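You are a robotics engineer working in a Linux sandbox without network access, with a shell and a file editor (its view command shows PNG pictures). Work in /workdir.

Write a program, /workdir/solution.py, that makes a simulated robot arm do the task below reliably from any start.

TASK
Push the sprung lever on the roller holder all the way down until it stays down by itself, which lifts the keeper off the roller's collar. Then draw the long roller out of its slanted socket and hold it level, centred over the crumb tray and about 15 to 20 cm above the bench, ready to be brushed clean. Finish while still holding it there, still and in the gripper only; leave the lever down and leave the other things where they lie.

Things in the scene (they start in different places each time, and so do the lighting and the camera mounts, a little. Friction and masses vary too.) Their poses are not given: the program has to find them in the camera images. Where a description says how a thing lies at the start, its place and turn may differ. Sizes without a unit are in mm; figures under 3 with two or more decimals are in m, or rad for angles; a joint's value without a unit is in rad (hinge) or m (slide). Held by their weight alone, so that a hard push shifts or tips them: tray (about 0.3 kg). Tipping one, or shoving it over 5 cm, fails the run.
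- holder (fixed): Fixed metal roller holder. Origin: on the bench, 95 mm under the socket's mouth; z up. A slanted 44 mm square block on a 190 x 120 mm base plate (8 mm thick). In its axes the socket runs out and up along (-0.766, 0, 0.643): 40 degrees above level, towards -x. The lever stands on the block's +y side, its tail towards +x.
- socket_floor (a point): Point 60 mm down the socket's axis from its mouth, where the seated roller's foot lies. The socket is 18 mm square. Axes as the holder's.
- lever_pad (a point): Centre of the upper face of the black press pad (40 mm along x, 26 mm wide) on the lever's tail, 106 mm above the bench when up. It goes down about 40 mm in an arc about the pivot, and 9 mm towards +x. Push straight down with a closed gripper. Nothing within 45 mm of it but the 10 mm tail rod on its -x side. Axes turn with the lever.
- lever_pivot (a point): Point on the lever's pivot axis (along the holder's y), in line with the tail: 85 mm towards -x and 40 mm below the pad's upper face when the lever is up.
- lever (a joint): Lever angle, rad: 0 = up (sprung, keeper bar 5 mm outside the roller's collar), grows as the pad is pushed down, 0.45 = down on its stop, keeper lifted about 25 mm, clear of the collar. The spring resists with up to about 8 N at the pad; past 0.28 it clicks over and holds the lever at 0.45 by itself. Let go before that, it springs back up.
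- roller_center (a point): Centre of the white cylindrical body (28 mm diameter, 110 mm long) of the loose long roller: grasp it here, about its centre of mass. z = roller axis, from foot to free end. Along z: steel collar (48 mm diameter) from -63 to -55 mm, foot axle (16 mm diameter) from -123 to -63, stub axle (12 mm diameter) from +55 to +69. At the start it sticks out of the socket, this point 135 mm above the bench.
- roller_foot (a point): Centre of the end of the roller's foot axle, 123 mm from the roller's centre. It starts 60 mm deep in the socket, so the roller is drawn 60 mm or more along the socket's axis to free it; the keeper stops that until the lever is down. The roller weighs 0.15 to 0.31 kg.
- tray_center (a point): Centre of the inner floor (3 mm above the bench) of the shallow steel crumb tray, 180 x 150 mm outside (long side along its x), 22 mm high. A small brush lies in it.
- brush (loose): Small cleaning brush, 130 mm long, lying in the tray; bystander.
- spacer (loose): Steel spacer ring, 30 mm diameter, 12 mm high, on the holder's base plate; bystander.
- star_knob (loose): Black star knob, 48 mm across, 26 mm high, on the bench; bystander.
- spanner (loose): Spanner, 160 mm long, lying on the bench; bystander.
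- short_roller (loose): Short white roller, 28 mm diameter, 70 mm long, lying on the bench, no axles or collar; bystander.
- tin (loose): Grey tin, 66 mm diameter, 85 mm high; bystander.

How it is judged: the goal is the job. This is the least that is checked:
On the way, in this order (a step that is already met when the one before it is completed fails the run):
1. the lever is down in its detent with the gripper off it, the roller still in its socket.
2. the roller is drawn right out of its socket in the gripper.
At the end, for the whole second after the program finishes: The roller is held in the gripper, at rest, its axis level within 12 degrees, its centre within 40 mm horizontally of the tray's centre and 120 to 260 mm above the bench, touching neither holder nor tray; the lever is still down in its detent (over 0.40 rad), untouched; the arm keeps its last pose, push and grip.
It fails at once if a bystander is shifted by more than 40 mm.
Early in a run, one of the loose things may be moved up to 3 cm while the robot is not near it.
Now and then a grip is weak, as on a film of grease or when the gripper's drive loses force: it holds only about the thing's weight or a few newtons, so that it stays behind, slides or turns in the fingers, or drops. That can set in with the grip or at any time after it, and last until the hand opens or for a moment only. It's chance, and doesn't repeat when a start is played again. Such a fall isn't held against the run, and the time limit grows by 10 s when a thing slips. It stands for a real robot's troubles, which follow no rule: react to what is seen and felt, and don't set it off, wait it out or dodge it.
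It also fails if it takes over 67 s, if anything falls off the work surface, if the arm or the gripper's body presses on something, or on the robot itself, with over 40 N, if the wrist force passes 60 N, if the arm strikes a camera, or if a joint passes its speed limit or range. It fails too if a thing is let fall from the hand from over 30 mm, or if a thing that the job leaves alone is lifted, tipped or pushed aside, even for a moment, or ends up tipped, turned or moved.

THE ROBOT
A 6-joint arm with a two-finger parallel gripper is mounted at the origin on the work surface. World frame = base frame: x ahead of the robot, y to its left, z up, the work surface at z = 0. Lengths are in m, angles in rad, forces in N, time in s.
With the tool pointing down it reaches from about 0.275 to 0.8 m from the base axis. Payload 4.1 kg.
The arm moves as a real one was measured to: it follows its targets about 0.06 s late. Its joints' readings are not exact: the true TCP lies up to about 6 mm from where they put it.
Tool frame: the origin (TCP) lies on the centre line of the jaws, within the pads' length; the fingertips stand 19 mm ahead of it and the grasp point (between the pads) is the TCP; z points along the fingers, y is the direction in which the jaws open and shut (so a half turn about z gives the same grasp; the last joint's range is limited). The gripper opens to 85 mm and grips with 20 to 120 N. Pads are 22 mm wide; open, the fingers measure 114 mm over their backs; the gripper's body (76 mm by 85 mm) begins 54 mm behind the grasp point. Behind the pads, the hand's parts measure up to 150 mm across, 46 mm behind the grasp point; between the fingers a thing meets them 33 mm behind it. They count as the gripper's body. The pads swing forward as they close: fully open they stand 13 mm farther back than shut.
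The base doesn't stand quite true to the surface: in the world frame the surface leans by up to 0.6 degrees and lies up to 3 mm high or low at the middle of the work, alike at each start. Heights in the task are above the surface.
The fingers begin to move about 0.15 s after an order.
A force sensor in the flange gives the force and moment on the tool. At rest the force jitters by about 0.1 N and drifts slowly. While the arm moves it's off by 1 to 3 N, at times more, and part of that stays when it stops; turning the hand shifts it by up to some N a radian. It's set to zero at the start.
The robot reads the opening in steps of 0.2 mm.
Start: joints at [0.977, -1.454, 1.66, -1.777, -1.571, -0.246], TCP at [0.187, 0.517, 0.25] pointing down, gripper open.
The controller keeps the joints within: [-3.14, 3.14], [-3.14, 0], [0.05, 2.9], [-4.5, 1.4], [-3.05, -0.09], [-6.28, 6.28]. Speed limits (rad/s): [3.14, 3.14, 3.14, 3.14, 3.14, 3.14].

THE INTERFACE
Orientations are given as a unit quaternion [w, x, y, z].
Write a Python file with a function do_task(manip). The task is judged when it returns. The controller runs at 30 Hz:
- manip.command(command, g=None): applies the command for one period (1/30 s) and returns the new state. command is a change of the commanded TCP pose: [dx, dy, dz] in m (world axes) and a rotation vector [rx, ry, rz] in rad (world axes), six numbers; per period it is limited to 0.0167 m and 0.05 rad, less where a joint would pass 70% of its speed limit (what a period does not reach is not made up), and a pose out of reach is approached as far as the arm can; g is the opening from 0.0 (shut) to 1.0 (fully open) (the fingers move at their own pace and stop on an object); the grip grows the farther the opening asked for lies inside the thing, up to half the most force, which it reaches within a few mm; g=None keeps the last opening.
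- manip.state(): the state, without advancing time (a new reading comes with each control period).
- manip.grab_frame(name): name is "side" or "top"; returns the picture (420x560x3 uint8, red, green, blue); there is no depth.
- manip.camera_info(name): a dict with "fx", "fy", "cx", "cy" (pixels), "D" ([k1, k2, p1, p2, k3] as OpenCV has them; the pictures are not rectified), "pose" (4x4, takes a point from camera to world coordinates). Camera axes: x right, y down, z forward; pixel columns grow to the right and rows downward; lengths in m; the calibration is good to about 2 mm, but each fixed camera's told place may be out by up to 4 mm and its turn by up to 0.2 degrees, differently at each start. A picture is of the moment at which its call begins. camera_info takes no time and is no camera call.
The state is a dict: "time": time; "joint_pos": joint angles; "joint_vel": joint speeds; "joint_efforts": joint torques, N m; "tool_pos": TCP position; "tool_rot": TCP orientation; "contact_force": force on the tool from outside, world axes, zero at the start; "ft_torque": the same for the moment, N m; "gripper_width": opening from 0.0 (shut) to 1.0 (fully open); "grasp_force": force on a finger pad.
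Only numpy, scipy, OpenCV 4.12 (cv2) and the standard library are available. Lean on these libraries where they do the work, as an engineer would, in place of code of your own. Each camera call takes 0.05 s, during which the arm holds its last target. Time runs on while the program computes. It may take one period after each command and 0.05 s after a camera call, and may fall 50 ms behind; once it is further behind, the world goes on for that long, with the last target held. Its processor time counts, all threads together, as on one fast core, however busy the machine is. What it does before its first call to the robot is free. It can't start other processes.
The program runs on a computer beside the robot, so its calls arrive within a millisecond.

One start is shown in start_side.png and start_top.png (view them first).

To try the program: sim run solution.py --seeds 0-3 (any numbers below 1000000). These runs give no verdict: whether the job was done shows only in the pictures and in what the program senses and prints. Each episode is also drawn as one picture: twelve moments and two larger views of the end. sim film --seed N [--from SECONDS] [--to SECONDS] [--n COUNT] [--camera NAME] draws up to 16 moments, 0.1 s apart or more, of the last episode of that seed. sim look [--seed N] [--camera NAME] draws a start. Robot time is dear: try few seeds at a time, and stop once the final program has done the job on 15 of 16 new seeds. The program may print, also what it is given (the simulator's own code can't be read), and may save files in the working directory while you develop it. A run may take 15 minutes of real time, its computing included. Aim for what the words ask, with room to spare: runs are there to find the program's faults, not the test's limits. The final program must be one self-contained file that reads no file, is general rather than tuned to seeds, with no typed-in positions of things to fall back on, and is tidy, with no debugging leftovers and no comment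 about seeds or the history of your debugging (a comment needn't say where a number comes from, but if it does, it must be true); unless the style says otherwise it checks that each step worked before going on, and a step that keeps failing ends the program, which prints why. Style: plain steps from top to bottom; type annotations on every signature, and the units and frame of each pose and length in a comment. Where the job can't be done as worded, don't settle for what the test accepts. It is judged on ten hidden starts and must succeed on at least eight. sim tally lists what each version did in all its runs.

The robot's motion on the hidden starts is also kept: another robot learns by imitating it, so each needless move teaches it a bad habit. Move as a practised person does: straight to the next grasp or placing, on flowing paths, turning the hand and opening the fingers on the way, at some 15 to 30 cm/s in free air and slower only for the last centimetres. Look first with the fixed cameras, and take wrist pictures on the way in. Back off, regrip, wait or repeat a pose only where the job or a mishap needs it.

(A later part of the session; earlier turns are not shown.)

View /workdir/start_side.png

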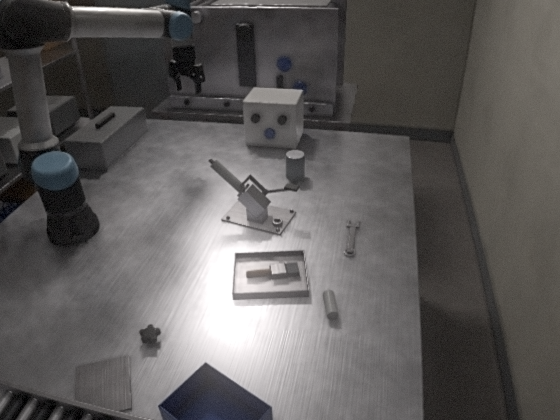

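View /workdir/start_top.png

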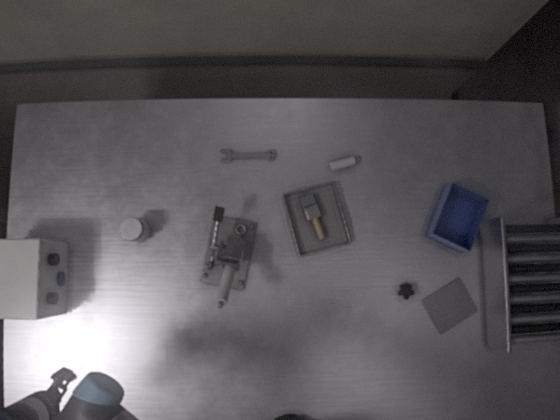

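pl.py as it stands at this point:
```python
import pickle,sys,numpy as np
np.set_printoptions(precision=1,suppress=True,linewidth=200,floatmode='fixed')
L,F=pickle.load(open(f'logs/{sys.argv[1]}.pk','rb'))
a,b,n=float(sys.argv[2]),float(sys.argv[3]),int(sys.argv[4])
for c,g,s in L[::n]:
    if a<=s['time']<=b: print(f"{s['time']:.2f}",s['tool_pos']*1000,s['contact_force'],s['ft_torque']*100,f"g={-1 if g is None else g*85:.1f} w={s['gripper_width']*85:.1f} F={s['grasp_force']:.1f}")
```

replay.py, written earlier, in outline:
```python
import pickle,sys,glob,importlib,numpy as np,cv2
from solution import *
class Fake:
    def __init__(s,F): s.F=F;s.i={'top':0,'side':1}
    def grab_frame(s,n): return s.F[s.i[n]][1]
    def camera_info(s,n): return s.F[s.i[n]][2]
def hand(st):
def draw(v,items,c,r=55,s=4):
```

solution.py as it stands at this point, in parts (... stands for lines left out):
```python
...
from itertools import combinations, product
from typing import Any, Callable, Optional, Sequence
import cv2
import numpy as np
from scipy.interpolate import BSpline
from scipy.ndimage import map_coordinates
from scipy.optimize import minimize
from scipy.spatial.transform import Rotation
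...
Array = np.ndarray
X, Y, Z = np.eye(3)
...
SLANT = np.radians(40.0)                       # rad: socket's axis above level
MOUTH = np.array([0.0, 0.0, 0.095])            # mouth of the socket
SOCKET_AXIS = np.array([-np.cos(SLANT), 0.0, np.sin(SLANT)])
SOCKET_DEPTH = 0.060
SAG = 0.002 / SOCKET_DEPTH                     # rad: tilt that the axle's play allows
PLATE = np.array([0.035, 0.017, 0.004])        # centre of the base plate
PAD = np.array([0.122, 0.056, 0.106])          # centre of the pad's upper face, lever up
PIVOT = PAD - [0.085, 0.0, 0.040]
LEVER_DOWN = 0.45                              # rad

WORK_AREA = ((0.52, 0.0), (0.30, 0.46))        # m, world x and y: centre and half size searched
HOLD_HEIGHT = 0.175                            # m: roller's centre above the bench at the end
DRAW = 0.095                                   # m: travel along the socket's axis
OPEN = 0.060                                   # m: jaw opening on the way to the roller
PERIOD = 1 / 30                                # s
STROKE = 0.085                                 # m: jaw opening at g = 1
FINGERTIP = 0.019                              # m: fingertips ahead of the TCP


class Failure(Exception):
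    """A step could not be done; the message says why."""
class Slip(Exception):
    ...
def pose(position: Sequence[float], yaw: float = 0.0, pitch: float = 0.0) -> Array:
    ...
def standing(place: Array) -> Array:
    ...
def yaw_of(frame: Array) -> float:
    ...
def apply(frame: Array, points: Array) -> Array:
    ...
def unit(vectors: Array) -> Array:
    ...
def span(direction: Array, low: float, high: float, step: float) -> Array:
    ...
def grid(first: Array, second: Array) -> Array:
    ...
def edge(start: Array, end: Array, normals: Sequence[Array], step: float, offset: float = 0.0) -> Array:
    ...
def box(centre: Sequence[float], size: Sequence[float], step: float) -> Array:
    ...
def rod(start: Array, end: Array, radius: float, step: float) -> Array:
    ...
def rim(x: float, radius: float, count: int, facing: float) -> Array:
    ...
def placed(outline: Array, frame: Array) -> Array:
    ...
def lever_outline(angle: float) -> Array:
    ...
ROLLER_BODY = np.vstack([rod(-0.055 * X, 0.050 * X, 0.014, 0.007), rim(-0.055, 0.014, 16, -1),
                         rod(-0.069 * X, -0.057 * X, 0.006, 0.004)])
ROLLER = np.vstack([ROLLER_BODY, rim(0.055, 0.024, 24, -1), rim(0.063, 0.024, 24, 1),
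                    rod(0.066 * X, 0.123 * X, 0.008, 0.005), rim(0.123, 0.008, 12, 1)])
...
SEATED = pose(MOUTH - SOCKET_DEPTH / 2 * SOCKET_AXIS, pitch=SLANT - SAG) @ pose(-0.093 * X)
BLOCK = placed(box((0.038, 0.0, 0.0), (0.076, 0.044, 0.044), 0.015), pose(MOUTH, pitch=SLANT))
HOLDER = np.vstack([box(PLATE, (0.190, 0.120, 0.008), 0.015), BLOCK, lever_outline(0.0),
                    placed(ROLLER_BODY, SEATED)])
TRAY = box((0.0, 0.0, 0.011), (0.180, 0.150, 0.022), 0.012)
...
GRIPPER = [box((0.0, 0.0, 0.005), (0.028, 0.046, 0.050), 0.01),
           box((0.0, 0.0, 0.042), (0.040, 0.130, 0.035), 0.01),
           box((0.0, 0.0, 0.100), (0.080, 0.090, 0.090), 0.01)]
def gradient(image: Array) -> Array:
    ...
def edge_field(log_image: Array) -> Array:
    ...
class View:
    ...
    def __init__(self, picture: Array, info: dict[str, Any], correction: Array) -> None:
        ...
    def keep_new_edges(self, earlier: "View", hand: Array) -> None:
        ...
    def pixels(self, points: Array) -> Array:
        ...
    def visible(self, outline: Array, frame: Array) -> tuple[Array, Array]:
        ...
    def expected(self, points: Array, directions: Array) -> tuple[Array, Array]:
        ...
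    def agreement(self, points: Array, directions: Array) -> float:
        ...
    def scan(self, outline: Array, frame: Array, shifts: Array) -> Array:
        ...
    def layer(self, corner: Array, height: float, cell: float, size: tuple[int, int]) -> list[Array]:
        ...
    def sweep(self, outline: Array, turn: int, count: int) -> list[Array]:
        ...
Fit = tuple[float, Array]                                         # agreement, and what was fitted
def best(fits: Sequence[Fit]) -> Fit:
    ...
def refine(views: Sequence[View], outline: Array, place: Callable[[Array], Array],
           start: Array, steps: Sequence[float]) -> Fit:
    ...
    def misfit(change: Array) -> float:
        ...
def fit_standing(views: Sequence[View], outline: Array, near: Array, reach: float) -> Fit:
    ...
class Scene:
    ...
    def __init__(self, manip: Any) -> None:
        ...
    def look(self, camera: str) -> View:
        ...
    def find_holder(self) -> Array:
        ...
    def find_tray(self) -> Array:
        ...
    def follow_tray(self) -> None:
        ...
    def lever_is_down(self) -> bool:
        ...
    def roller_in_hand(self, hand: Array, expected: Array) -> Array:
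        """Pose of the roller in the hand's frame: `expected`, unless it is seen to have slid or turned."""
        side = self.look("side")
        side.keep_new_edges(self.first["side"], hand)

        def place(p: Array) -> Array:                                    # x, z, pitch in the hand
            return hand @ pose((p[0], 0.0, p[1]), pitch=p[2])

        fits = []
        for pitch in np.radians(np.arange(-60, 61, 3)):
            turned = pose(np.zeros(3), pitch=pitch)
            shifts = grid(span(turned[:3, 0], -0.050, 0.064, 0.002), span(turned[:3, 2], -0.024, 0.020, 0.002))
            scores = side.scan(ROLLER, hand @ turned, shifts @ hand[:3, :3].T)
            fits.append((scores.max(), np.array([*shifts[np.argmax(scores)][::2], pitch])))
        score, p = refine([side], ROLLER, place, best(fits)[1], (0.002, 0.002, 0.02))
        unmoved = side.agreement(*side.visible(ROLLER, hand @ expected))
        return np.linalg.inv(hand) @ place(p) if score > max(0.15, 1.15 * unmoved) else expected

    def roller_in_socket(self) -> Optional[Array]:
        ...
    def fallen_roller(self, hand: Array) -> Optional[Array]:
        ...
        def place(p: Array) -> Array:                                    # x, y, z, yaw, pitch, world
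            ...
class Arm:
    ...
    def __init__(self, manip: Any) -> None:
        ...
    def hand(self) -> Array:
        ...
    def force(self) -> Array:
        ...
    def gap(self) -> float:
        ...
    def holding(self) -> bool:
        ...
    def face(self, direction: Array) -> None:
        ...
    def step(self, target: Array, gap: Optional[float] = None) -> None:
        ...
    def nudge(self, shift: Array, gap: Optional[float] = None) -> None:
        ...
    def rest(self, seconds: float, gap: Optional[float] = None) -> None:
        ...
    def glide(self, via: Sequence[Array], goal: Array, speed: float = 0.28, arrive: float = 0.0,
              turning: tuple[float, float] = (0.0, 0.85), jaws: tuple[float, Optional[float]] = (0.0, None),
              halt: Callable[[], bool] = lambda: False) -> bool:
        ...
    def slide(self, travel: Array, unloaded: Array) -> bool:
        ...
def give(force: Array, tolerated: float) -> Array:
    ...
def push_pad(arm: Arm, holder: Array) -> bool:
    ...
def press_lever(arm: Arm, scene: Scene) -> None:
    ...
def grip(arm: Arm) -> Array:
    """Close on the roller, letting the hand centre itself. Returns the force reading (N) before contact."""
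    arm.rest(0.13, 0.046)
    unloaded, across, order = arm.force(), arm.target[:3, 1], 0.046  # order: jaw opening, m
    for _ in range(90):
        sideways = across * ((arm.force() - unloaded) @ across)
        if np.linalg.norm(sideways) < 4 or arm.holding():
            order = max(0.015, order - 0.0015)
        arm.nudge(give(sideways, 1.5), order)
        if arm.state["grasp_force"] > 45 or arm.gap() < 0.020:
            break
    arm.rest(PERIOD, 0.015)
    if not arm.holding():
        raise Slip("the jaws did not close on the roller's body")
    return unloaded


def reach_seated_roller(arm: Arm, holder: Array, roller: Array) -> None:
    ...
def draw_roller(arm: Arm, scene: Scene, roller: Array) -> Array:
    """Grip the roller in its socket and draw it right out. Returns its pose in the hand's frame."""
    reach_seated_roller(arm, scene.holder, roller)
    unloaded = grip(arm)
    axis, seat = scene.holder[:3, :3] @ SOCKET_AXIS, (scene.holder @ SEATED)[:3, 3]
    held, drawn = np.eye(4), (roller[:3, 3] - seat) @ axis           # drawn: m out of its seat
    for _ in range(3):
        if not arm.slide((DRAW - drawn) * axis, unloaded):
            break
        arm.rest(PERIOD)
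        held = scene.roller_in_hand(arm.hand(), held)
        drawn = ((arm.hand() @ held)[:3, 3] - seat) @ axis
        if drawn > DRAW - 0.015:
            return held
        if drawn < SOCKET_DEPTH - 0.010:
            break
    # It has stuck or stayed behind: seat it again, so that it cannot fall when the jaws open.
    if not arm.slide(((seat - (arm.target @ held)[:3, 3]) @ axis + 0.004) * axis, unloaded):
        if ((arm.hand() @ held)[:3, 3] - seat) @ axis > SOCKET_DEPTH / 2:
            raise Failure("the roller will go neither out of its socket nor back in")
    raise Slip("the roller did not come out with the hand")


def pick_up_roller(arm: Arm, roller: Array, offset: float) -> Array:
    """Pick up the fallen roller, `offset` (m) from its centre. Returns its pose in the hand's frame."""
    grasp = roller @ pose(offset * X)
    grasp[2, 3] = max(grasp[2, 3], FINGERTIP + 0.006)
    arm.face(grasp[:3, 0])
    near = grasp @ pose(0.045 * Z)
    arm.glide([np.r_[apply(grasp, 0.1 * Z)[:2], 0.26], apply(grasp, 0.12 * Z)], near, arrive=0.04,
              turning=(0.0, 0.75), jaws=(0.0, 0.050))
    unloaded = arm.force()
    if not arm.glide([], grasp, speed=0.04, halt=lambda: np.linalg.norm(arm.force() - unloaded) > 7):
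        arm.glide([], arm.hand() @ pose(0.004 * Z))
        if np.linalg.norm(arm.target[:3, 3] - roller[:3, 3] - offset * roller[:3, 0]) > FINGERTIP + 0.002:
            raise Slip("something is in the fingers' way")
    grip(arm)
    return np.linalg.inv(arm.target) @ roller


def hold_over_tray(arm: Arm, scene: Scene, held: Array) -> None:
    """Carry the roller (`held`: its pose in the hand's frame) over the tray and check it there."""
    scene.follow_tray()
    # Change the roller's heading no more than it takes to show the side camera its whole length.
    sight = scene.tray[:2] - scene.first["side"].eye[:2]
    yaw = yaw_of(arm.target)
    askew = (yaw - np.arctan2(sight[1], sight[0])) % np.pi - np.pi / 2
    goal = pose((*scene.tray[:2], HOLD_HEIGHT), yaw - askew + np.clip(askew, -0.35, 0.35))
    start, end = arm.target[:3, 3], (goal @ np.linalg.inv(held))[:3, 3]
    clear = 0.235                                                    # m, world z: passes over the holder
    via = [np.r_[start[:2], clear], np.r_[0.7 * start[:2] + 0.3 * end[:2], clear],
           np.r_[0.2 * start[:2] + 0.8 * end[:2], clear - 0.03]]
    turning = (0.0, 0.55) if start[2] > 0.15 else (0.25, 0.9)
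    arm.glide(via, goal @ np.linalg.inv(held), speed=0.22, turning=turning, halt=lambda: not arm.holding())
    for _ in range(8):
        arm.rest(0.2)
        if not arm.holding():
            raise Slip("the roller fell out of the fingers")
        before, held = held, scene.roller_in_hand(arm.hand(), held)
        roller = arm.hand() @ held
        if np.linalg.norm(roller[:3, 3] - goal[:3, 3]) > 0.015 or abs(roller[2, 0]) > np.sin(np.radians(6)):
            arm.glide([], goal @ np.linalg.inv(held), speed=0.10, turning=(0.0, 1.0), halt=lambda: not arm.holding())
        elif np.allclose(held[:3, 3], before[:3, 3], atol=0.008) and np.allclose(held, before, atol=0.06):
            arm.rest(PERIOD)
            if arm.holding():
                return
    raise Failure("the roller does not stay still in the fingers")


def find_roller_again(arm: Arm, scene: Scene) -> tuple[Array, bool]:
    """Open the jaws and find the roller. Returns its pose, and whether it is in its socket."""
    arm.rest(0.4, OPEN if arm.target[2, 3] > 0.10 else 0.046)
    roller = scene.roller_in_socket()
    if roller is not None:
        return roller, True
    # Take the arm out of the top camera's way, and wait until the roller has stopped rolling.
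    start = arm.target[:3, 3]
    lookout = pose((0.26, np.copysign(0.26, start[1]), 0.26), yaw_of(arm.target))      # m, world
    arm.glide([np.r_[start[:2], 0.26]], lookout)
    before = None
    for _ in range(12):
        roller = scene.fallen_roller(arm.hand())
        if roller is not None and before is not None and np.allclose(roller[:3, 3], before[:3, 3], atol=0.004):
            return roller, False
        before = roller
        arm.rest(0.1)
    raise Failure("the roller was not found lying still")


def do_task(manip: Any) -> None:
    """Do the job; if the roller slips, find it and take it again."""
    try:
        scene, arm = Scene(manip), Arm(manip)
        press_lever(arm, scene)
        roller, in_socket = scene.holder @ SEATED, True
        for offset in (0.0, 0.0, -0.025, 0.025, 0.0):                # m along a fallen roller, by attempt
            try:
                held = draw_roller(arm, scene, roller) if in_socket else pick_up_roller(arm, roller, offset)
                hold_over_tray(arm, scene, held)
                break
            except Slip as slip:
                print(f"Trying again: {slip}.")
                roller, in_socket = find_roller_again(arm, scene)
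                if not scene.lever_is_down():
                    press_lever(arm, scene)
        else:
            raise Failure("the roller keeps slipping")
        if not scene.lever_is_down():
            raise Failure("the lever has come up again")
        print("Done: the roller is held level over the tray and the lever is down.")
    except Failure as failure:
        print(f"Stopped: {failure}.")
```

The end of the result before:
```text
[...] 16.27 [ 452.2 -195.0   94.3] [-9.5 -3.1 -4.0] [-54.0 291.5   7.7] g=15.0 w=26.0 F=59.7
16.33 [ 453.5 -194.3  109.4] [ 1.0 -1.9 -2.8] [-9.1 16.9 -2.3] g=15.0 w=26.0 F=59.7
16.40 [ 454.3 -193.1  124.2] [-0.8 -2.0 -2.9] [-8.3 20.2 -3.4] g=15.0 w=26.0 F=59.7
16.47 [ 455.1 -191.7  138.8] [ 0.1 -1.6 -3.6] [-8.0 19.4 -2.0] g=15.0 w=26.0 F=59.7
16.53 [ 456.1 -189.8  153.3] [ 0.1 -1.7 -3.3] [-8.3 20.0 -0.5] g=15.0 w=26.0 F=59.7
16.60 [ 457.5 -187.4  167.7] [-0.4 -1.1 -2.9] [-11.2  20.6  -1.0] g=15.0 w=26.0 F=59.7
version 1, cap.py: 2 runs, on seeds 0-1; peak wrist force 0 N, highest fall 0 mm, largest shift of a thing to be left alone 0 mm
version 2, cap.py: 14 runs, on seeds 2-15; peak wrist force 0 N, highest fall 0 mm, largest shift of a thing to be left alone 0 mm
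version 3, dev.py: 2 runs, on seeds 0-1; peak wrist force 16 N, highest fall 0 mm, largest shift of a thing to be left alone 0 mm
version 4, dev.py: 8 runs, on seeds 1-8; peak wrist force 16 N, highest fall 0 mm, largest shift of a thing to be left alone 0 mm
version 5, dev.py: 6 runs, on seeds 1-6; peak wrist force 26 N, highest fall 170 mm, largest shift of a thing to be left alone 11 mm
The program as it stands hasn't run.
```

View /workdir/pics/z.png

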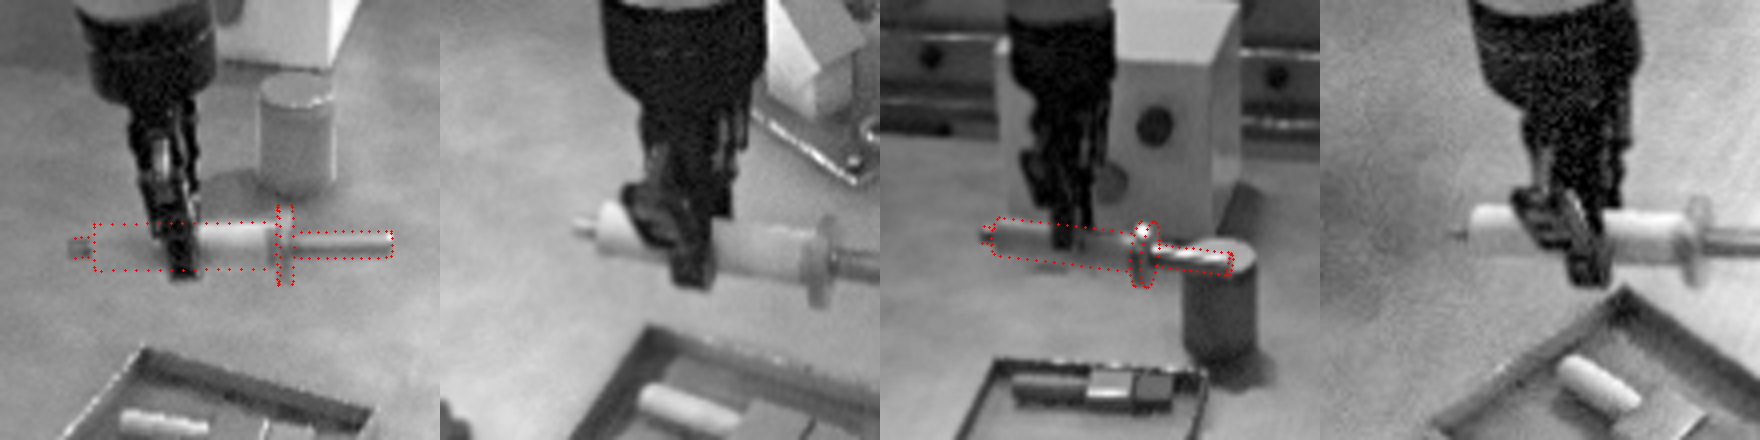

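```bash
cd /workdir; python3 - <<'E'
s=open('solution.py').read()
def rep(a,b):
    global s
    assert s.count(a)==1,a
    s=s.replace(a,b)
a=s.index("def pick_up_roller");b=s.index("def hold_over_tray")
s=s[:a]+'''def lower_onto(arm: Arm, roller: Array, offset: float) -> float:
    """Lower the open jaws round a lying roller, `offset` (m) from its centre, as far as they will go.

    Returns how far (m) the fingertips reach past the roller's axis.
    """
    grasp = roller @ pose(offset * X)
    grasp[2, 3] = max(grasp[2, 3], FINGERTIP + 0.005)
    arm.face(grasp[:3, 0])
    if arm.target[2, 3] > 0.2:
        via = [np.r_[apply(grasp, 0.10 * Z)[:2], 0.26], apply(grasp, 0.12 * Z)]
    else:
        via = [apply(arm.target, 0.03 * Z), apply(grasp, 0.055 * Z)]
    unloaded = arm.force()
    arm.glide(via, grasp @ pose(0.036 * Z), arrive=0.03, turning=(0.0, 0.75), jaws=(0.0, NARROW),
              halt=lambda: np.linalg.norm(arm.force() - unloaded) > 15)
    unloaded = arm.force()
    if not arm.glide([], grasp, speed=0.03, halt=lambda: np.linalg.norm(arm.force() - unloaded) > 5):
        arm.glide([], arm.hand() @ pose(0.002 * Z))
    return FINGERTIP - apply(np.linalg.inv(roller), arm.target[:3, 3])[2]


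def pick_up_roller(arm: Arm, holder: Array, roller: Array) -> Array:
    """Pick up the fallen roller. Returns its pose in the hand's frame."""
    reach: dict[float, float] = {}                                   # m past the axis, by offset
    for offset in (0.0, -0.030, 0.030):
        reach[offset] = lower_onto(arm, roller, offset)
        if reach[offset] > 0.007:
            break
    else:
        deepest = max(reach, key=reach.get)
        if reach[deepest] < 0.002:
            raise Failure("the fingers cannot get round the fallen roller")
        if deepest != offset:
            lower_onto(arm, roller, deepest)
    grip(arm)
    held = np.linalg.inv(arm.target) @ roller
    # An end that lies under the block or the lever has to come out before it can go up.
    middle = apply(holder, np.array([0.05, 0.02, 0.0]))              # m, world
    ends = apply(roller, span(X, -0.069, 0.123, 0.064))
    if np.linalg.norm((ends - middle)[:, :2], axis=1).min() < 0.09:
        away = unit((roller[:3, 3] - middle) * [1, 1, 0])
        arm.glide([arm.target[:3, 3] + 0.02 * Z], pose(0.06 * away + 0.035 * Z) @ arm.target, speed=0.12, arrive=0.05)
    return held


'''+s[b:]
rep("PERIOD = 1 / 30 ","NARROW = 0.046                                 # m: the same where there is little room\nPERIOD = 1 / 30 ")
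rep("arm.rest(0.13, 0.046)","arm.rest(0.13, NARROW)")
rep("arm.target[:3, 1], 0.046  # order","arm.target[:3, 1], NARROW  # order")
rep("else 0.046)","else NARROW)")
rep("for offset in (0.0, 0.0, -0.025, 0.025, 0.0):                # m along a fallen roller, by attempt","for _ in range(5):")
rep("pick_up_roller(arm, roller, offset)","pick_up_roller(arm, scene.holder, roller)")
rep("""            arm.rest(PERIOD)
            if arm.holding():
                return
""","""            if not scene.lever_is_down():
                raise Failure("the lever has come up again")
            arm.rest(PERIOD)
            if arm.holding():
                return
""")
rep("""        if not scene.lever_is_down():
            raise Failure("the lever has come up again")
        print""","        print")
rep("max(0.15, 1.15 * unmoved)","max(0.13, 1.15 * unmoved)")
open('solution.py','w').write(s)
E
cat solution.py trace_part.py log_part.py > dev.py; sim run dev.py --seeds 20-31 | grep -v "drawn\|find_"
```

```text
seed 20: ran (12.56 s, 0.29 s of it while the program computed)
  peaks (forces smoothed over 0.04 s; joint_speed as a share of its limit): {'wrist_N': 15.36, 'joint_speed': 0.53}
  printed:
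    8.7 roller_in_hand [-0.  0. -7.] yaw 0 pitch -2.4
    8.8 follow_tray [0.559 0.045 0.103]
    11.1 roller_in_hand [-3.  0. -5.] yaw -0 pitch -0.0
    Done: the roller is held level over the tray and the lever is down.
    log 486487
seed 21: ran (12.39 s, 0.33 s of it while the program computed)
  peaks (forces smoothed over 0.04 s; joint_speed as a share of its limit): {'wrist_N': 13.81, 'joint_speed': 0.55}
  printed:
    7.8 roller_in_hand [3. 0. 2.] yaw -0 pitch 2.0
    7.9 follow_tray [ 0.595 -0.227 -0.225]
    11.0 roller_in_hand [-2.  0. -0.] yaw -0 pitch 2.9
    Done: the roller is held level over the tray and the lever is down.
    log 486118
seed 22: ran (11.91 s, 0.14 s of it while the program computed)
  peaks (forces smoothed over 0.04 s; joint_speed as a share of its limit): {'wrist_N': 16.72, 'joint_speed': 0.54}
  printed:
    8.3 roller_in_hand [0. 0. 0.] yaw 0 pitch -0.0
    8.4 follow_tray [0.557 0.175 0.299]
    10.5 roller_in_hand [0. 0. 0.] yaw 0 pitch -0.0
    Done: the roller is held level over the tray and the lever is down.
    log 460096
seed 23: ran (13.12 s, 0.23 s of it while the program computed)
  peaks (forces smoothed over 0.04 s; joint_speed as a share of its limit): {'wrist_N': 14.33, 'joint_speed': 0.53}
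  printed:
    8.1 roller_in_hand [-1.  0.  3.] yaw 0 pitch 5.6
    8.2 follow_tray [ 0.611 -0.212 -0.162]
    11.2 roller_in_hand [-6. -0. -7.] yaw -0 pitch -1.4
    11.7 roller_in_hand [-6. -0. -7.] yaw -0 pitch -1.4
    Done: the roller is held level over the tray and the lever is down.
    log 477174
seed 24: ran (13.22 s, 0.28 s of it while the program computed)
  peaks (forces smoothed over 0.04 s; joint_speed as a share of its limit): {'wrist_N': 16.66, 'joint_speed': 0.57}
  printed:
    8.9 roller_in_hand [ 0.  0. -3.] yaw 0 pitch -2.5
    9.0 follow_tray [0.562 0.214 0.024]
    11.8 roller_in_hand [-0.  0. -2.] yaw 0 pitch -0.4
    Done: the roller is held level over the tray and the lever is down.
    log 477158
seed 25: ran (15.2 s, 0.3 s of it while the program computed)
  peaks (forces smoothed over 0.04 s; joint_speed as a share of its limit): {'wrist_N': 16.41, 'joint_speed': 0.57}
  printed:
    Trying again: the roller slid out of the fingers at the socket.
    8.0 roller_in_socket [455.  97. 141.] yaw -3 pitch 38.1
    10.8 roller_in_hand [14.  0. -2.] yaw -0 pitch 0.1
    10.8 follow_tray [ 0.447 -0.24  -0.078]
    13.1 roller_in_hand [11.  0.  1.] yaw 0 pitch 15.0
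    13.8 roller_in_hand [11.  0. -2.] yaw -0 pitch 11.8
    Done: the roller is held level over the tray and the lever is down.
    log 462295
seed 26: ran (11.81 s, 0.24 s of it while the program computed)
  peaks (forces smoothed over 0.04 s; joint_speed as a share of its limit): {'wrist_N': 15.05, 'joint_speed': 0.6}
  printed:
    7.7 roller_in_hand [0. 0. 0.] yaw 0 pitch -0.0
    7.8 follow_tray [ 0.678 -0.121 -0.029]
    10.4 roller_in_hand [-5.  0. -1.] yaw -0 pitch -1.6
    Done: the roller is held level over the tray and the lever is down.
    log 492512
seed 27: ran (13.45 s, 0.38 s of it while the program computed)
  peaks (forces smoothed over 0.04 s; joint_speed as a share of its limit): {'wrist_N': 14.34, 'joint_speed': 0.58}
  printed:
    9.2 roller_in_hand [ -1.   0. -10.] yaw 0 pitch -2.9
    9.3 follow_tray [ 0.567  0.233 -0.072]
    12.0 roller_in_hand [ 1. -0. -4.] yaw 0 pitch 0.1
    Done: the roller is held level over the tray and the lever is down.
    log 464286
seed 28: ran (13.06 s, 0.21 s of it while the program computed)
  peaks (forces smoothed over 0.04 s; joint_speed as a share of its limit): {'wrist_N': 14.75, 'joint_speed': 0.55}
  printed:
    8.3 roller_in_hand [-0.  0. 12.] yaw -0 pitch 8.4
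    8.4 follow_tray [ 0.454 -0.227 -0.02 ]
    11.1 roller_in_hand [-3.  0.  0.] yaw -0 pitch 0.2
    11.6 roller_in_hand [-3.  0.  0.] yaw -0 pitch 0.2
    Done: the roller is held level over the tray and the lever is down.
    log 486915
seed 29: ran (12.58 s, 0.22 s of it while the program computed)
  peaks (forces smoothed over 0.04 s; joint_speed as a share of its limit): {'wrist_N': 14.78, 'joint_speed': 0.55}
  printed:
    8.4 roller_in_hand [0. 0. 0.] yaw 0 pitch -0.0
    8.5 follow_tray [ 0.401 -0.191 -0.109]
    11.2 roller_in_hand [-5.  0. -2.] yaw 0 pitch -0.7
    Done: the roller is held level over the tray and the lever is down.
    log 489285
seed 30: ran (11.89 s, 0.36 s of it while the program computed)
  peaks (forces smoothed over 0.04 s; joint_speed as a share of its limit): {'wrist_N': 14.78, 'joint_speed': 0.57}
  printed:
    7.5 roller_in_hand [0. 0. 0.] yaw 0 pitch -0.0
    7.6 follow_tray [ 0.646 -0.152 -0.152]
    10.5 roller_in_hand [-3.  0. -1.] yaw 0 pitch -0.6
    Done: the roller is held level over the tray and the lever is down.
    log 469069
seed 31: ran (17.0 s, 3.58 s of it while the program computed)
  peaks (forces smoothed over 0.04 s; joint_speed as a share of its limit): {'wrist_N': 15.29, 'joint_speed': 0.56}
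  printed:
    Trying again: the roller slid out of the fingers at the socket.
    8.6 roller_in_socket None
    10.2 fallen_roller None
    10.6 fallen_roller None
    11.2 fallen_roller None
    11.7 fallen_roller None
    12.1 fallen_roller None
    12.7 fallen_roller None
    13.2 fallen_roller None
    13.7 fallen_roller None
    14.2 fallen_roller None
    14.7 fallen_roller None
    15.2 fallen_roller None
    15.6 fallen_roller None
    Stopped: the roller was not found lying still.
    log 465008
12 run
```

View /workdir/pics/film_44_31.png

```bash
cd /workdir; ls pics | grep _31; python3 pl.py 465008 6.6 8.4 2; echo;  python3 pl.py 462295 6.0 14 3; python3 - <<'E'
from replay import *
ims=[]
for k,I in (('465008',(2,4)),('462295',(2,3,6,7)),('460096',(2,5))):
    L,F=pickle.load(open(f'logs/{k}.pk','rb'));m=Fake(F);sc=Scene(m);print([(f[0],round(f[3]['time'],1)) for f in F])
    for i in I:
        if F[i][0]!='side': i+=1
        m.i['side']=i;h=hand(F[i][3]);held=sc.roller_in_hand(h,pose([0,1,0]))
        if k=='465008' or (k,i)==('462295',2): ims.append(draw(sc.look('side'),[(ROLLER_BODY,sc.holder@SEATED)],(sc.holder@SEATED)[:3,3]))
        else: ims.append(draw(sc.look('side'),[(ROLLER,h@held)],(h@pose(.025*X))[:3,3]))
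sheet(ims)
E
```

View /workdir/pics/z.png

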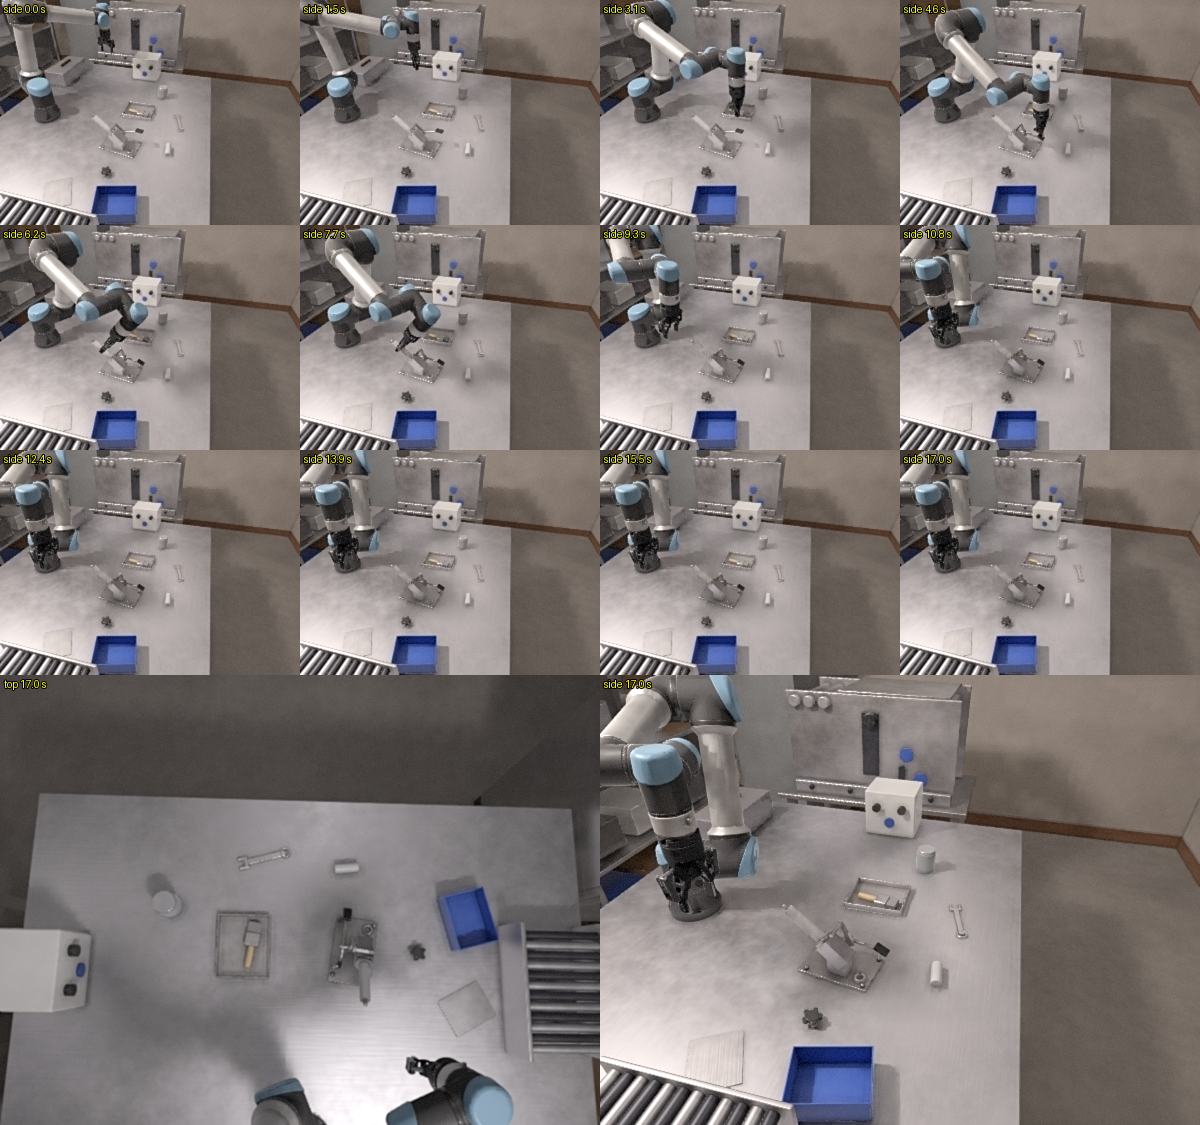

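```text
film_44_31.png
6.61 [ 433.5 -139.9  133.0] [ 1.8 -2.5 -1.5] [ -14.6 -102.8    3.6] g=46.0 w=60.0 F=0.0
6.67 [ 433.5 -140.0  133.1] [ 1.6 -2.5 -1.9] [ -13.7 -104.1    4.8] g=43.0 w=54.2 F=0.0
6.74 [ 433.5 -140.0  133.1] [ 1.7 -2.5 -1.8] [ -14.8 -104.9    2.6] g=40.0 w=46.4 F=0.0
6.81 [ 433.5 -139.9  133.1] [ 1.6 -2.6 -1.7] [ -16.3 -102.1    3.9] g=37.0 w=43.6 F=0.0
6.88 [ 433.5 -140.0  133.1] [ 1.7 -2.7 -1.5] [ -15.9 -103.2    3.7] g=34.0 w=40.6 F=0.0
6.94 [ 433.5 -140.0  133.1] [ 1.6 -2.7 -1.5] [ -12.8 -102.2    3.6] g=31.0 w=37.6 F=0.0
7.01 [ 433.5 -140.0  133.1] [ 1.7 -2.4 -1.6] [ -13.7 -102.1    3.0] g=28.0 w=34.6 F=0.0
7.08 [ 433.5 -139.9  133.1] [ 2.3 -1.3 -1.1] [  16.8 -104.8  -19.5] g=25.0 w=31.6 F=0.8
7.14 [ 433.5 -139.9  133.1] [ 1.6 -0.6 -0.6] [ 30.3 -84.7 -24.2] g=22.0 w=28.6 F=0.9
7.21 [ 433.5 -139.6  133.1] [2.8 2.0 1.5] [106.5 -88.0 -45.2] g=19.0 w=26.4 F=55.1
7.28 [ 433.6 -139.5  133.2] [3.0 0.8 0.4] [ 78.7 -93.8 -32.9] g=-1.0 w=26.4 F=58.4
7.34 [ 433.6 -139.4  133.2] [ 3.8  0.2 -0.9] [  67.4 -135.1  -28.2] g=-1.0 w=26.4 F=58.4
7.41 [ 433.4 -139.2  133.4] [ 6.5  2.6 -3.5] [ 111.2 -229.9  -55.6] g=-1.0 w=26.3 F=58.4
7.47 [ 432.3 -139.0  134.3] [ 2.5 -0.2 -2.4] [  34.0 -133.0  -20.9] g=-1.0 w=27.7 F=8.1
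7.54 [ 430.1 -138.7  136.0] [ 2.8 -1.2 -2.7] [  23.8 -128.7  -14.3] g=-1.0 w=27.9 F=5.4
7.61 [ 426.9 -138.4  138.8] [ 2.9 -1.6 -2.3] [  14.2 -123.9  -11.6] g=-1.0 w=27.9 F=5.1
7.67 [ 422.4 -137.8  142.5] [ 2.8 -2.0 -2.0] [  10.3 -126.1   -7.2] g=-1.0 w=27.9 F=4.9
7.74 [ 416.8 -137.0  147.3] [ 2.4 -2.1 -2.5] [   6.7 -123.6   -3.7] g=-1.0 w=27.9 F=4.7
7.81 [ 410.2 -136.2  152.9] [ 2.3 -2.6 -3.2] [   2.1 -120.2   -1.4] g=-1.0 w=27.9 F=4.5
7.88 [ 403.0 -135.3  159.1] [ 2.6 -2.6 -2.5] [  -1.7 -118.9    2.9] g=-1.0 w=27.9 F=4.2
7.94 [ 395.4 -134.3  165.5] [ 2.0 -2.4 -1.9] [  -7.6 -106.6    1.7] g=-1.0 w=27.9 F=2.4
8.01 [ 388.0 -133.3  171.8] [ 2.5 -2.3 -0.9] [  -7.7 -108.7    0.1] g=-1.0 w=27.4 F=4.6
8.07 [ 381.1 -132.4  177.7] [ 0.5 -1.8 -1.2] [  -8.9 -102.3   -0.5] g=-1.0 w=24.2 F=0.0
8.14 [ 375.3 -131.6  182.7] [-0.8 -3.0  0.2] [-10.5 -66.1   4.3] g=60.0 w=15.4 F=0.0
8.21 [ 373.9 -131.4  184.2] [ 0.8 -2.8 -1.8] [-14.3 -97.3   2.2] g=60.0 w=14.9 F=0.0
8.28 [ 373.8 -131.4  184.0] [ 1.3 -2.7 -2.2] [ -12.5 -102.3    3.6] g=60.0 w=16.4 F=0.0
8.34 [ 373.8 -131.4  183.9] [ 1.2 -2.5 -1.9] [ -13.8 -104.0    3.7] g=60.0 w=25.8 F=0.0

6.03 [466.6  96.6 133.0] [-0.4  0.8  0.5] [  -9.7 -102.8    1.8] g=46.0 w=60.0 F=0.0
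6.13 [466.7  96.6 133.1] [-0.4  0.8  0.4] [  -8.9 -100.4    1.2] g=43.0 w=54.2 F=0.0
6.23 [466.7  96.6 133.1] [-0.5  0.9  0.5] [  -8.1 -101.0    0.3] g=38.5 w=45.1 F=0.0
6.33 [466.7  96.6 133.1] [-0.6  1.0  0.5] [  -7.5 -102.6   -1.0] g=34.0 w=40.6 F=0.0
6.43 [466.7  96.6 133.1] [-0.3  0.8  0.7] [  -8.4 -104.0    1.3] g=29.5 w=36.0 F=0.0
6.53 [466.7  96.6 133.1] [-0.3  0.9  0.5] [  -7.0 -101.5   -0.2] g=25.0 w=31.6 F=0.0
6.63 [466.8  96.6 133.1] [0.0 1.9 0.7] [  18.7 -106.1   -9.5] g=20.5 w=27.3 F=18.1
6.73 [466.8  96.7 133.2] [0.2 1.2 1.6] [  4.4 -99.9  -5.0] g=-1.0 w=26.3 F=58.6
6.83 [466.7  96.7 133.3] [ 2.0  2.3 -0.3] [  28.0 -169.8   -8.9] g=-1.0 w=26.3 F=59.0
6.93 [465.3  96.7 134.3] [0.3 1.3 0.3] [   6.2 -127.2   -2.8] g=-1.0 w=27.6 F=6.4
7.03 [461.7  96.9 137.2] [ 0.3  0.6 -0.1] [   4.6 -121.5   -4.0] g=-1.0 w=27.7 F=4.0
7.13 [455.4  97.2 142.5] [ 0.2  1.4 -0.6] [   2.5 -119.1   -2.6] g=-1.0 w=27.7 F=3.9
7.23 [446.6  97.7 150.0] [1.3 0.9 0.4] [   3.2 -119.5   -2.0] g=-1.0 w=27.7 F=3.9
7.33 [435.8  98.2 159.0] [ 0.4  1.6 -0.2] [   2.4 -115.8   -1.3] g=-1.0 w=27.7 F=3.9
7.43 [424.4  98.8 168.6] [-1.0  0.9  0.3] [  -5.3 -105.0   -0.7] g=-1.0 w=27.7 F=2.0
7.53 [413.8  99.3 177.7] [-0.7  1.5  0.5] [ -5.9 -96.7   0.0] g=-1.0 w=24.8 F=0.0
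7.63 [406.8  99.7 183.9] [-1.2  1.0  0.9] [ -4.2 -82.2   1.4] g=60.0 w=15.1 F=0.0
7.73 [406.4  99.7 184.0] [-0.1  0.9  0.3] [  -9.2 -102.3    0.5] g=60.0 w=16.4 F=0.0
7.83 [406.4  99.7 183.9] [-0.0  0.9  0.4] [ -10.6 -100.8    1.2] g=60.0 w=30.7 F=0.0
7.93 [406.4  99.7 183.8] [0.1 0.7 0.5] [  -8.4 -101.7    1.4] g=60.0 w=45.6 F=0.0
8.18 [406.8  99.7 183.5] [-0.8  0.8  1.0] [ -9.3 -91.9   1.3] g=60.0 w=60.0 F=0.0
8.28 [410.7  99.5 180.2] [-0.5  0.7  1.8] [ -7.4 -91.5  -0.4] g=60.0 w=60.0 F=0.0
8.38 [419.1  99.1 173.1] [-0.6  0.8  0.6] [ -7.4 -93.2   0.4] g=60.0 w=60.0 F=0.0
8.48 [430.1  98.5 163.4] [-1.0  0.5  0.8] [  -8.4 -103.4   -0.8] g=60.0 w=60.0 F=0.0
8.58 [441.3  97.9 153.5] [-0.1  1.0  0.3] [  -8.2 -109.1   -1.4] g=60.0 w=60.0 F=0.0
8.68 [450.2  97.5 145.7] [0.1 0.4 0.7] [  -9.1 -114.3    0.5] g=60.0 w=60.0 F=0.0
8.78 [454.9  97.2 141.6] [0.3 0.7 0.2] [  -9.0 -116.7    1.0] g=60.0 w=60.0 F=0.0
8.88 [455.4  97.2 141.2] [-0.0  0.5  0.7] [  -7.5 -102.9    2.6] g=46.0 w=60.0 F=0.0
8.98 [455.4  97.2 141.3] [-0.2  0.7  0.7] [  -5.7 -103.4    0.6] g=43.0 w=54.2 F=0.0
9.08 [455.4  97.2 141.3] [-0.1  0.6  0.8] [ -10.4 -102.3    1.9] g=38.5 w=45.1 F=0.0
9.18 [455.4  97.2 141.3] [-0.2  0.5  0.7] [  -6.9 -102.8    0.1] g=34.0 w=40.6 F=0.0
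9.28 [455.4  97.2 141.3] [-0.4  0.7  0.6] [  -8.2 -101.6    0.6] g=29.5 w=36.0 F=0.0
9.38 [455.4  97.2 141.3] [-0.1  0.7  0.7] [  -7.6 -102.4   -0.1] g=25.0 w=31.6 F=0.0
9.48 [455.4  97.2 141.3] [0.0 1.8 1.7] [ 17.7 -91.0  -2.7] g=20.5 w=27.3 F=18.0
9.58 [455.4  97.3 141.4] [0.0 1.6 1.8] [ 12.1 -95.2  -6.2] g=-1.0 w=26.3 F=58.7
9.68 [455.3  97.2 141.5] [ 1.9  1.1 -0.5] [  -0.9 -164.4   -2.5] g=-1.0 w=26.3 F=58.8
9.78 [453.4  97.3 143.0] [ 1.7  1.0 -1.4] [   4.9 -156.1   -3.0] g=-1.0 w=26.3 F=58.8
9.88 [448.5  97.5 146.9] [ 0.7  0.7 -1.4] [  -0.9 -142.3   -2.7] g=-1.0 w=26.3 F=58.8
9.98 [440.4  98.0 153.7] [ 0.2  0.9 -1.5] [  -3.0 -133.0   -1.4] g=-1.0 w=26.3 F=58.9
10.08 [429.9  98.5 162.6] [-0.1  0.9 -1.1] [  -5.0 -127.6   -1.3] g=-1.0 w=26.3 F=58.9
10.18 [418.4  99.1 172.3] [ 0.2  0.7 -1.7] [  -8.9 -120.6    1.1] g=-1.0 w=26.3 F=58.9
10.28 [407.9  99.6 181.2] [-0.7  1.5 -0.8] [  -6.8 -115.0    2.4] g=-1.0 w=26.3 F=58.9
10.38 [400.0 100.1 187.9] [-0.3  0.3 -0.8] [  -7.3 -112.4   -0.7] g=-1.0 w=26.3 F=58.9
10.48 [395.4 100.3 191.9] [-1.1  0.6 -0.7] [  -8.0 -114.7    0.4] g=-1.0 w=26.3 F=58.9
10.58 [393.6 100.3 193.3] [-0.6  0.5 -1.2] [  -5.2 -119.7    0.1] g=-1.0 w=26.3 F=58.9
10.88 [393.4 100.3 193.4] [-0.5  0.8 -1.7] [  -8.0 -125.5   -0.3] g=-1.0 w=26.3 F=58.9
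10.98 [393.3 100.2 196.5] [-0.6  1.8 -1.9] [   3.4 -134.8  -12.8] g=-1.0 w=26.3 F=59.0
11.08 [393.6  98.4 205.3] [-0.3  1.0 -2.5] [  -0.5 -126.9  -10.0] g=-1.0 w=27.3 F=20.2
11.18 [394.7  90.2 217.6] [ 0.6  1.7 -0.9] [  13.5 -118.8  -13.4] g=-1.0 w=26.3 F=60.9
11.28 [397.0  72.3 226.9] [ 0.6  1.1 -1.2] [  -0.9 -107.0   -0.8] g=-1.0 w=26.3 F=61.0
11.38 [399.5  50.8 230.6] [ 1.9  1.4 -0.3] [ -4.0 -91.6   0.3] g=-1.0 w=26.3 F=61.0
11.48 [401.9  29.0 231.1] [-0.1  0.1 -0.3] [ -1.5 -73.1  -0.5] g=-1.0 w=26.3 F=61.0
11.58 [404.4   7.2 230.0] [-1.0  0.8 -0.7] [  1.2 -48.3  -0.5] g=-1.0 w=26.3 F=60.9
11.68 [406.8 -14.5 228.0] [-0.2  1.3 -0.3] [ -0.6 -28.6  -0.2] g=-1.0 w=26.3 F=60.9
11.78 [409.2 -36.2 225.6] [-1.4  1.3 -0.6] [ 0.5 -9.4 -0.9] g=-1.0 w=26.3 F=60.9
11.88 [411.7 -57.9 222.7] [-1.4  0.3 -0.9] [-3.1  6.3  0.3] g=-1.0 w=26.3 F=60.9
11.98 [414.2 -79.5 219.5] [-0.1  1.2 -0.2] [-2.2 10.3  0.1] g=-1.0 w=26.3 F=60.9
12.08 [ 416.8 -101.1  215.8] [-0.2  0.9 -1.7] [-2.7  3.2 -0.4] g=-1.0 w=26.3 F=60.9
12.18 [ 419.4 -122.6  211.6] [ 0.7  1.5 -1.2] [-5.0  5.8 -1.2] g=-1.0 w=26.3 F=60.9
12.28 [ 421.9 -143.9  207.0] [-0.9  1.2 -1.2] [-2.8  3.1 -0.2] g=-1.0 w=26.3 F=60.9
12.38 [ 424.3 -165.1  201.8] [ 0.4  0.8 -2.0] [-4.2  5.5 -1.7] g=-1.0 w=26.3 F=60.9
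12.48 [ 426.8 -186.2  196.1] [-0.2  0.3 -0.8] [-3.1  4.7 -0.7] g=-1.0 w=26.3 F=60.9
12.58 [ 429.2 -206.8  189.7] [-0.5 -0.8 -1.0] [-12.8   4.6   0.1] g=-1.0 w=26.3 F=60.9
12.68 [ 431.1 -223.6  183.8] [-0.2 -0.1 -1.6] [-14.5   3.8  -1.4] g=-1.0 w=26.3 F=60.9
12.78 [ 432.4 -235.2  179.4] [ 0.7 -0.2 -1.5] [-14.3   4.7  -0.5] g=-1.0 w=26.3 F=60.9
12.88 [ 433.1 -241.7  176.8] [-0.1 -0.7 -1.2] [-21.0   3.7  -1.7] g=-1.0 w=26.3 F=60.9
12.98 [ 433.3 -242.7  176.3] [-0.3  0.7 -1.3] [-3.6  3.4 -1.3] g=-1.0 w=26.3 F=60.9
13.08 [ 433.4 -242.7  176.5] [-0.4  0.8 -1.3] [-2.5  4.8  0.0] g=-1.0 w=26.3 F=60.9
13.23 [ 434.3 -242.5  175.7] [ 1.1  1.6 -0.7] [ 0.6 -7.5 -1.6] g=-1.0 w=26.3 F=60.9
13.33 [ 435.5 -242.1  173.8] [-0.4  0.4 -0.5] [-4.7 24.3 -1.0] g=-1.0 w=26.3 F=60.9
13.43 [ 436.2 -241.9  171.9] [-1.4  0.1 -0.6] [-15.8  61.7   0.2] g=-1.0 w=26.3 F=60.9
13.53 [ 436.5 -241.9  170.6] [-0.6  0.8 -1.6] [-14.2  60.6  -2.2] g=-1.0 w=26.3 F=60.9
13.63 [ 437.0 -242.0  170.8] [-0.4  0.6 -1.1] [-14.2  55.9  -0.2] g=-1.0 w=26.3 F=60.9
[('top', 0.0), ('side', 0.1), ('side', 8.5), ('top', 9.9), ('side', 9.9), ('top', 10.3), ('side', 10.4), ('top', 10.7), ('side', 10.8), ('top', 11.3), ('side', 11.3), ('top', 11.8), ('side', 11.8), ('top', 12.2), ('side', 12.3), ('top', 12.8), ('side', 12.8), ('top', 13.3), ('side', 13.3), ('top', 13.8), ('side', 13.8), ('top', 14.3), ('side', 14.3), ('top', 14.8), ('side', 14.8), ('top', 15.3), ('side', 15.3)]
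[('top', 0.0), ('side', 0.1), ('side', 8.0), ('top', 8.0), ('side', 8.1), ('side', 10.7), ('top', 10.8), ('side', 10.8), ('side', 13.1), ('side', 13.7), ('top', 13.8), ('side', 13.8)]
[('top', 0.0), ('side', 0.1), ('side', 8.2), ('top', 8.3), ('side', 8.3), ('side', 10.4), ('top', 10.5), ('side', 10.5)]
```

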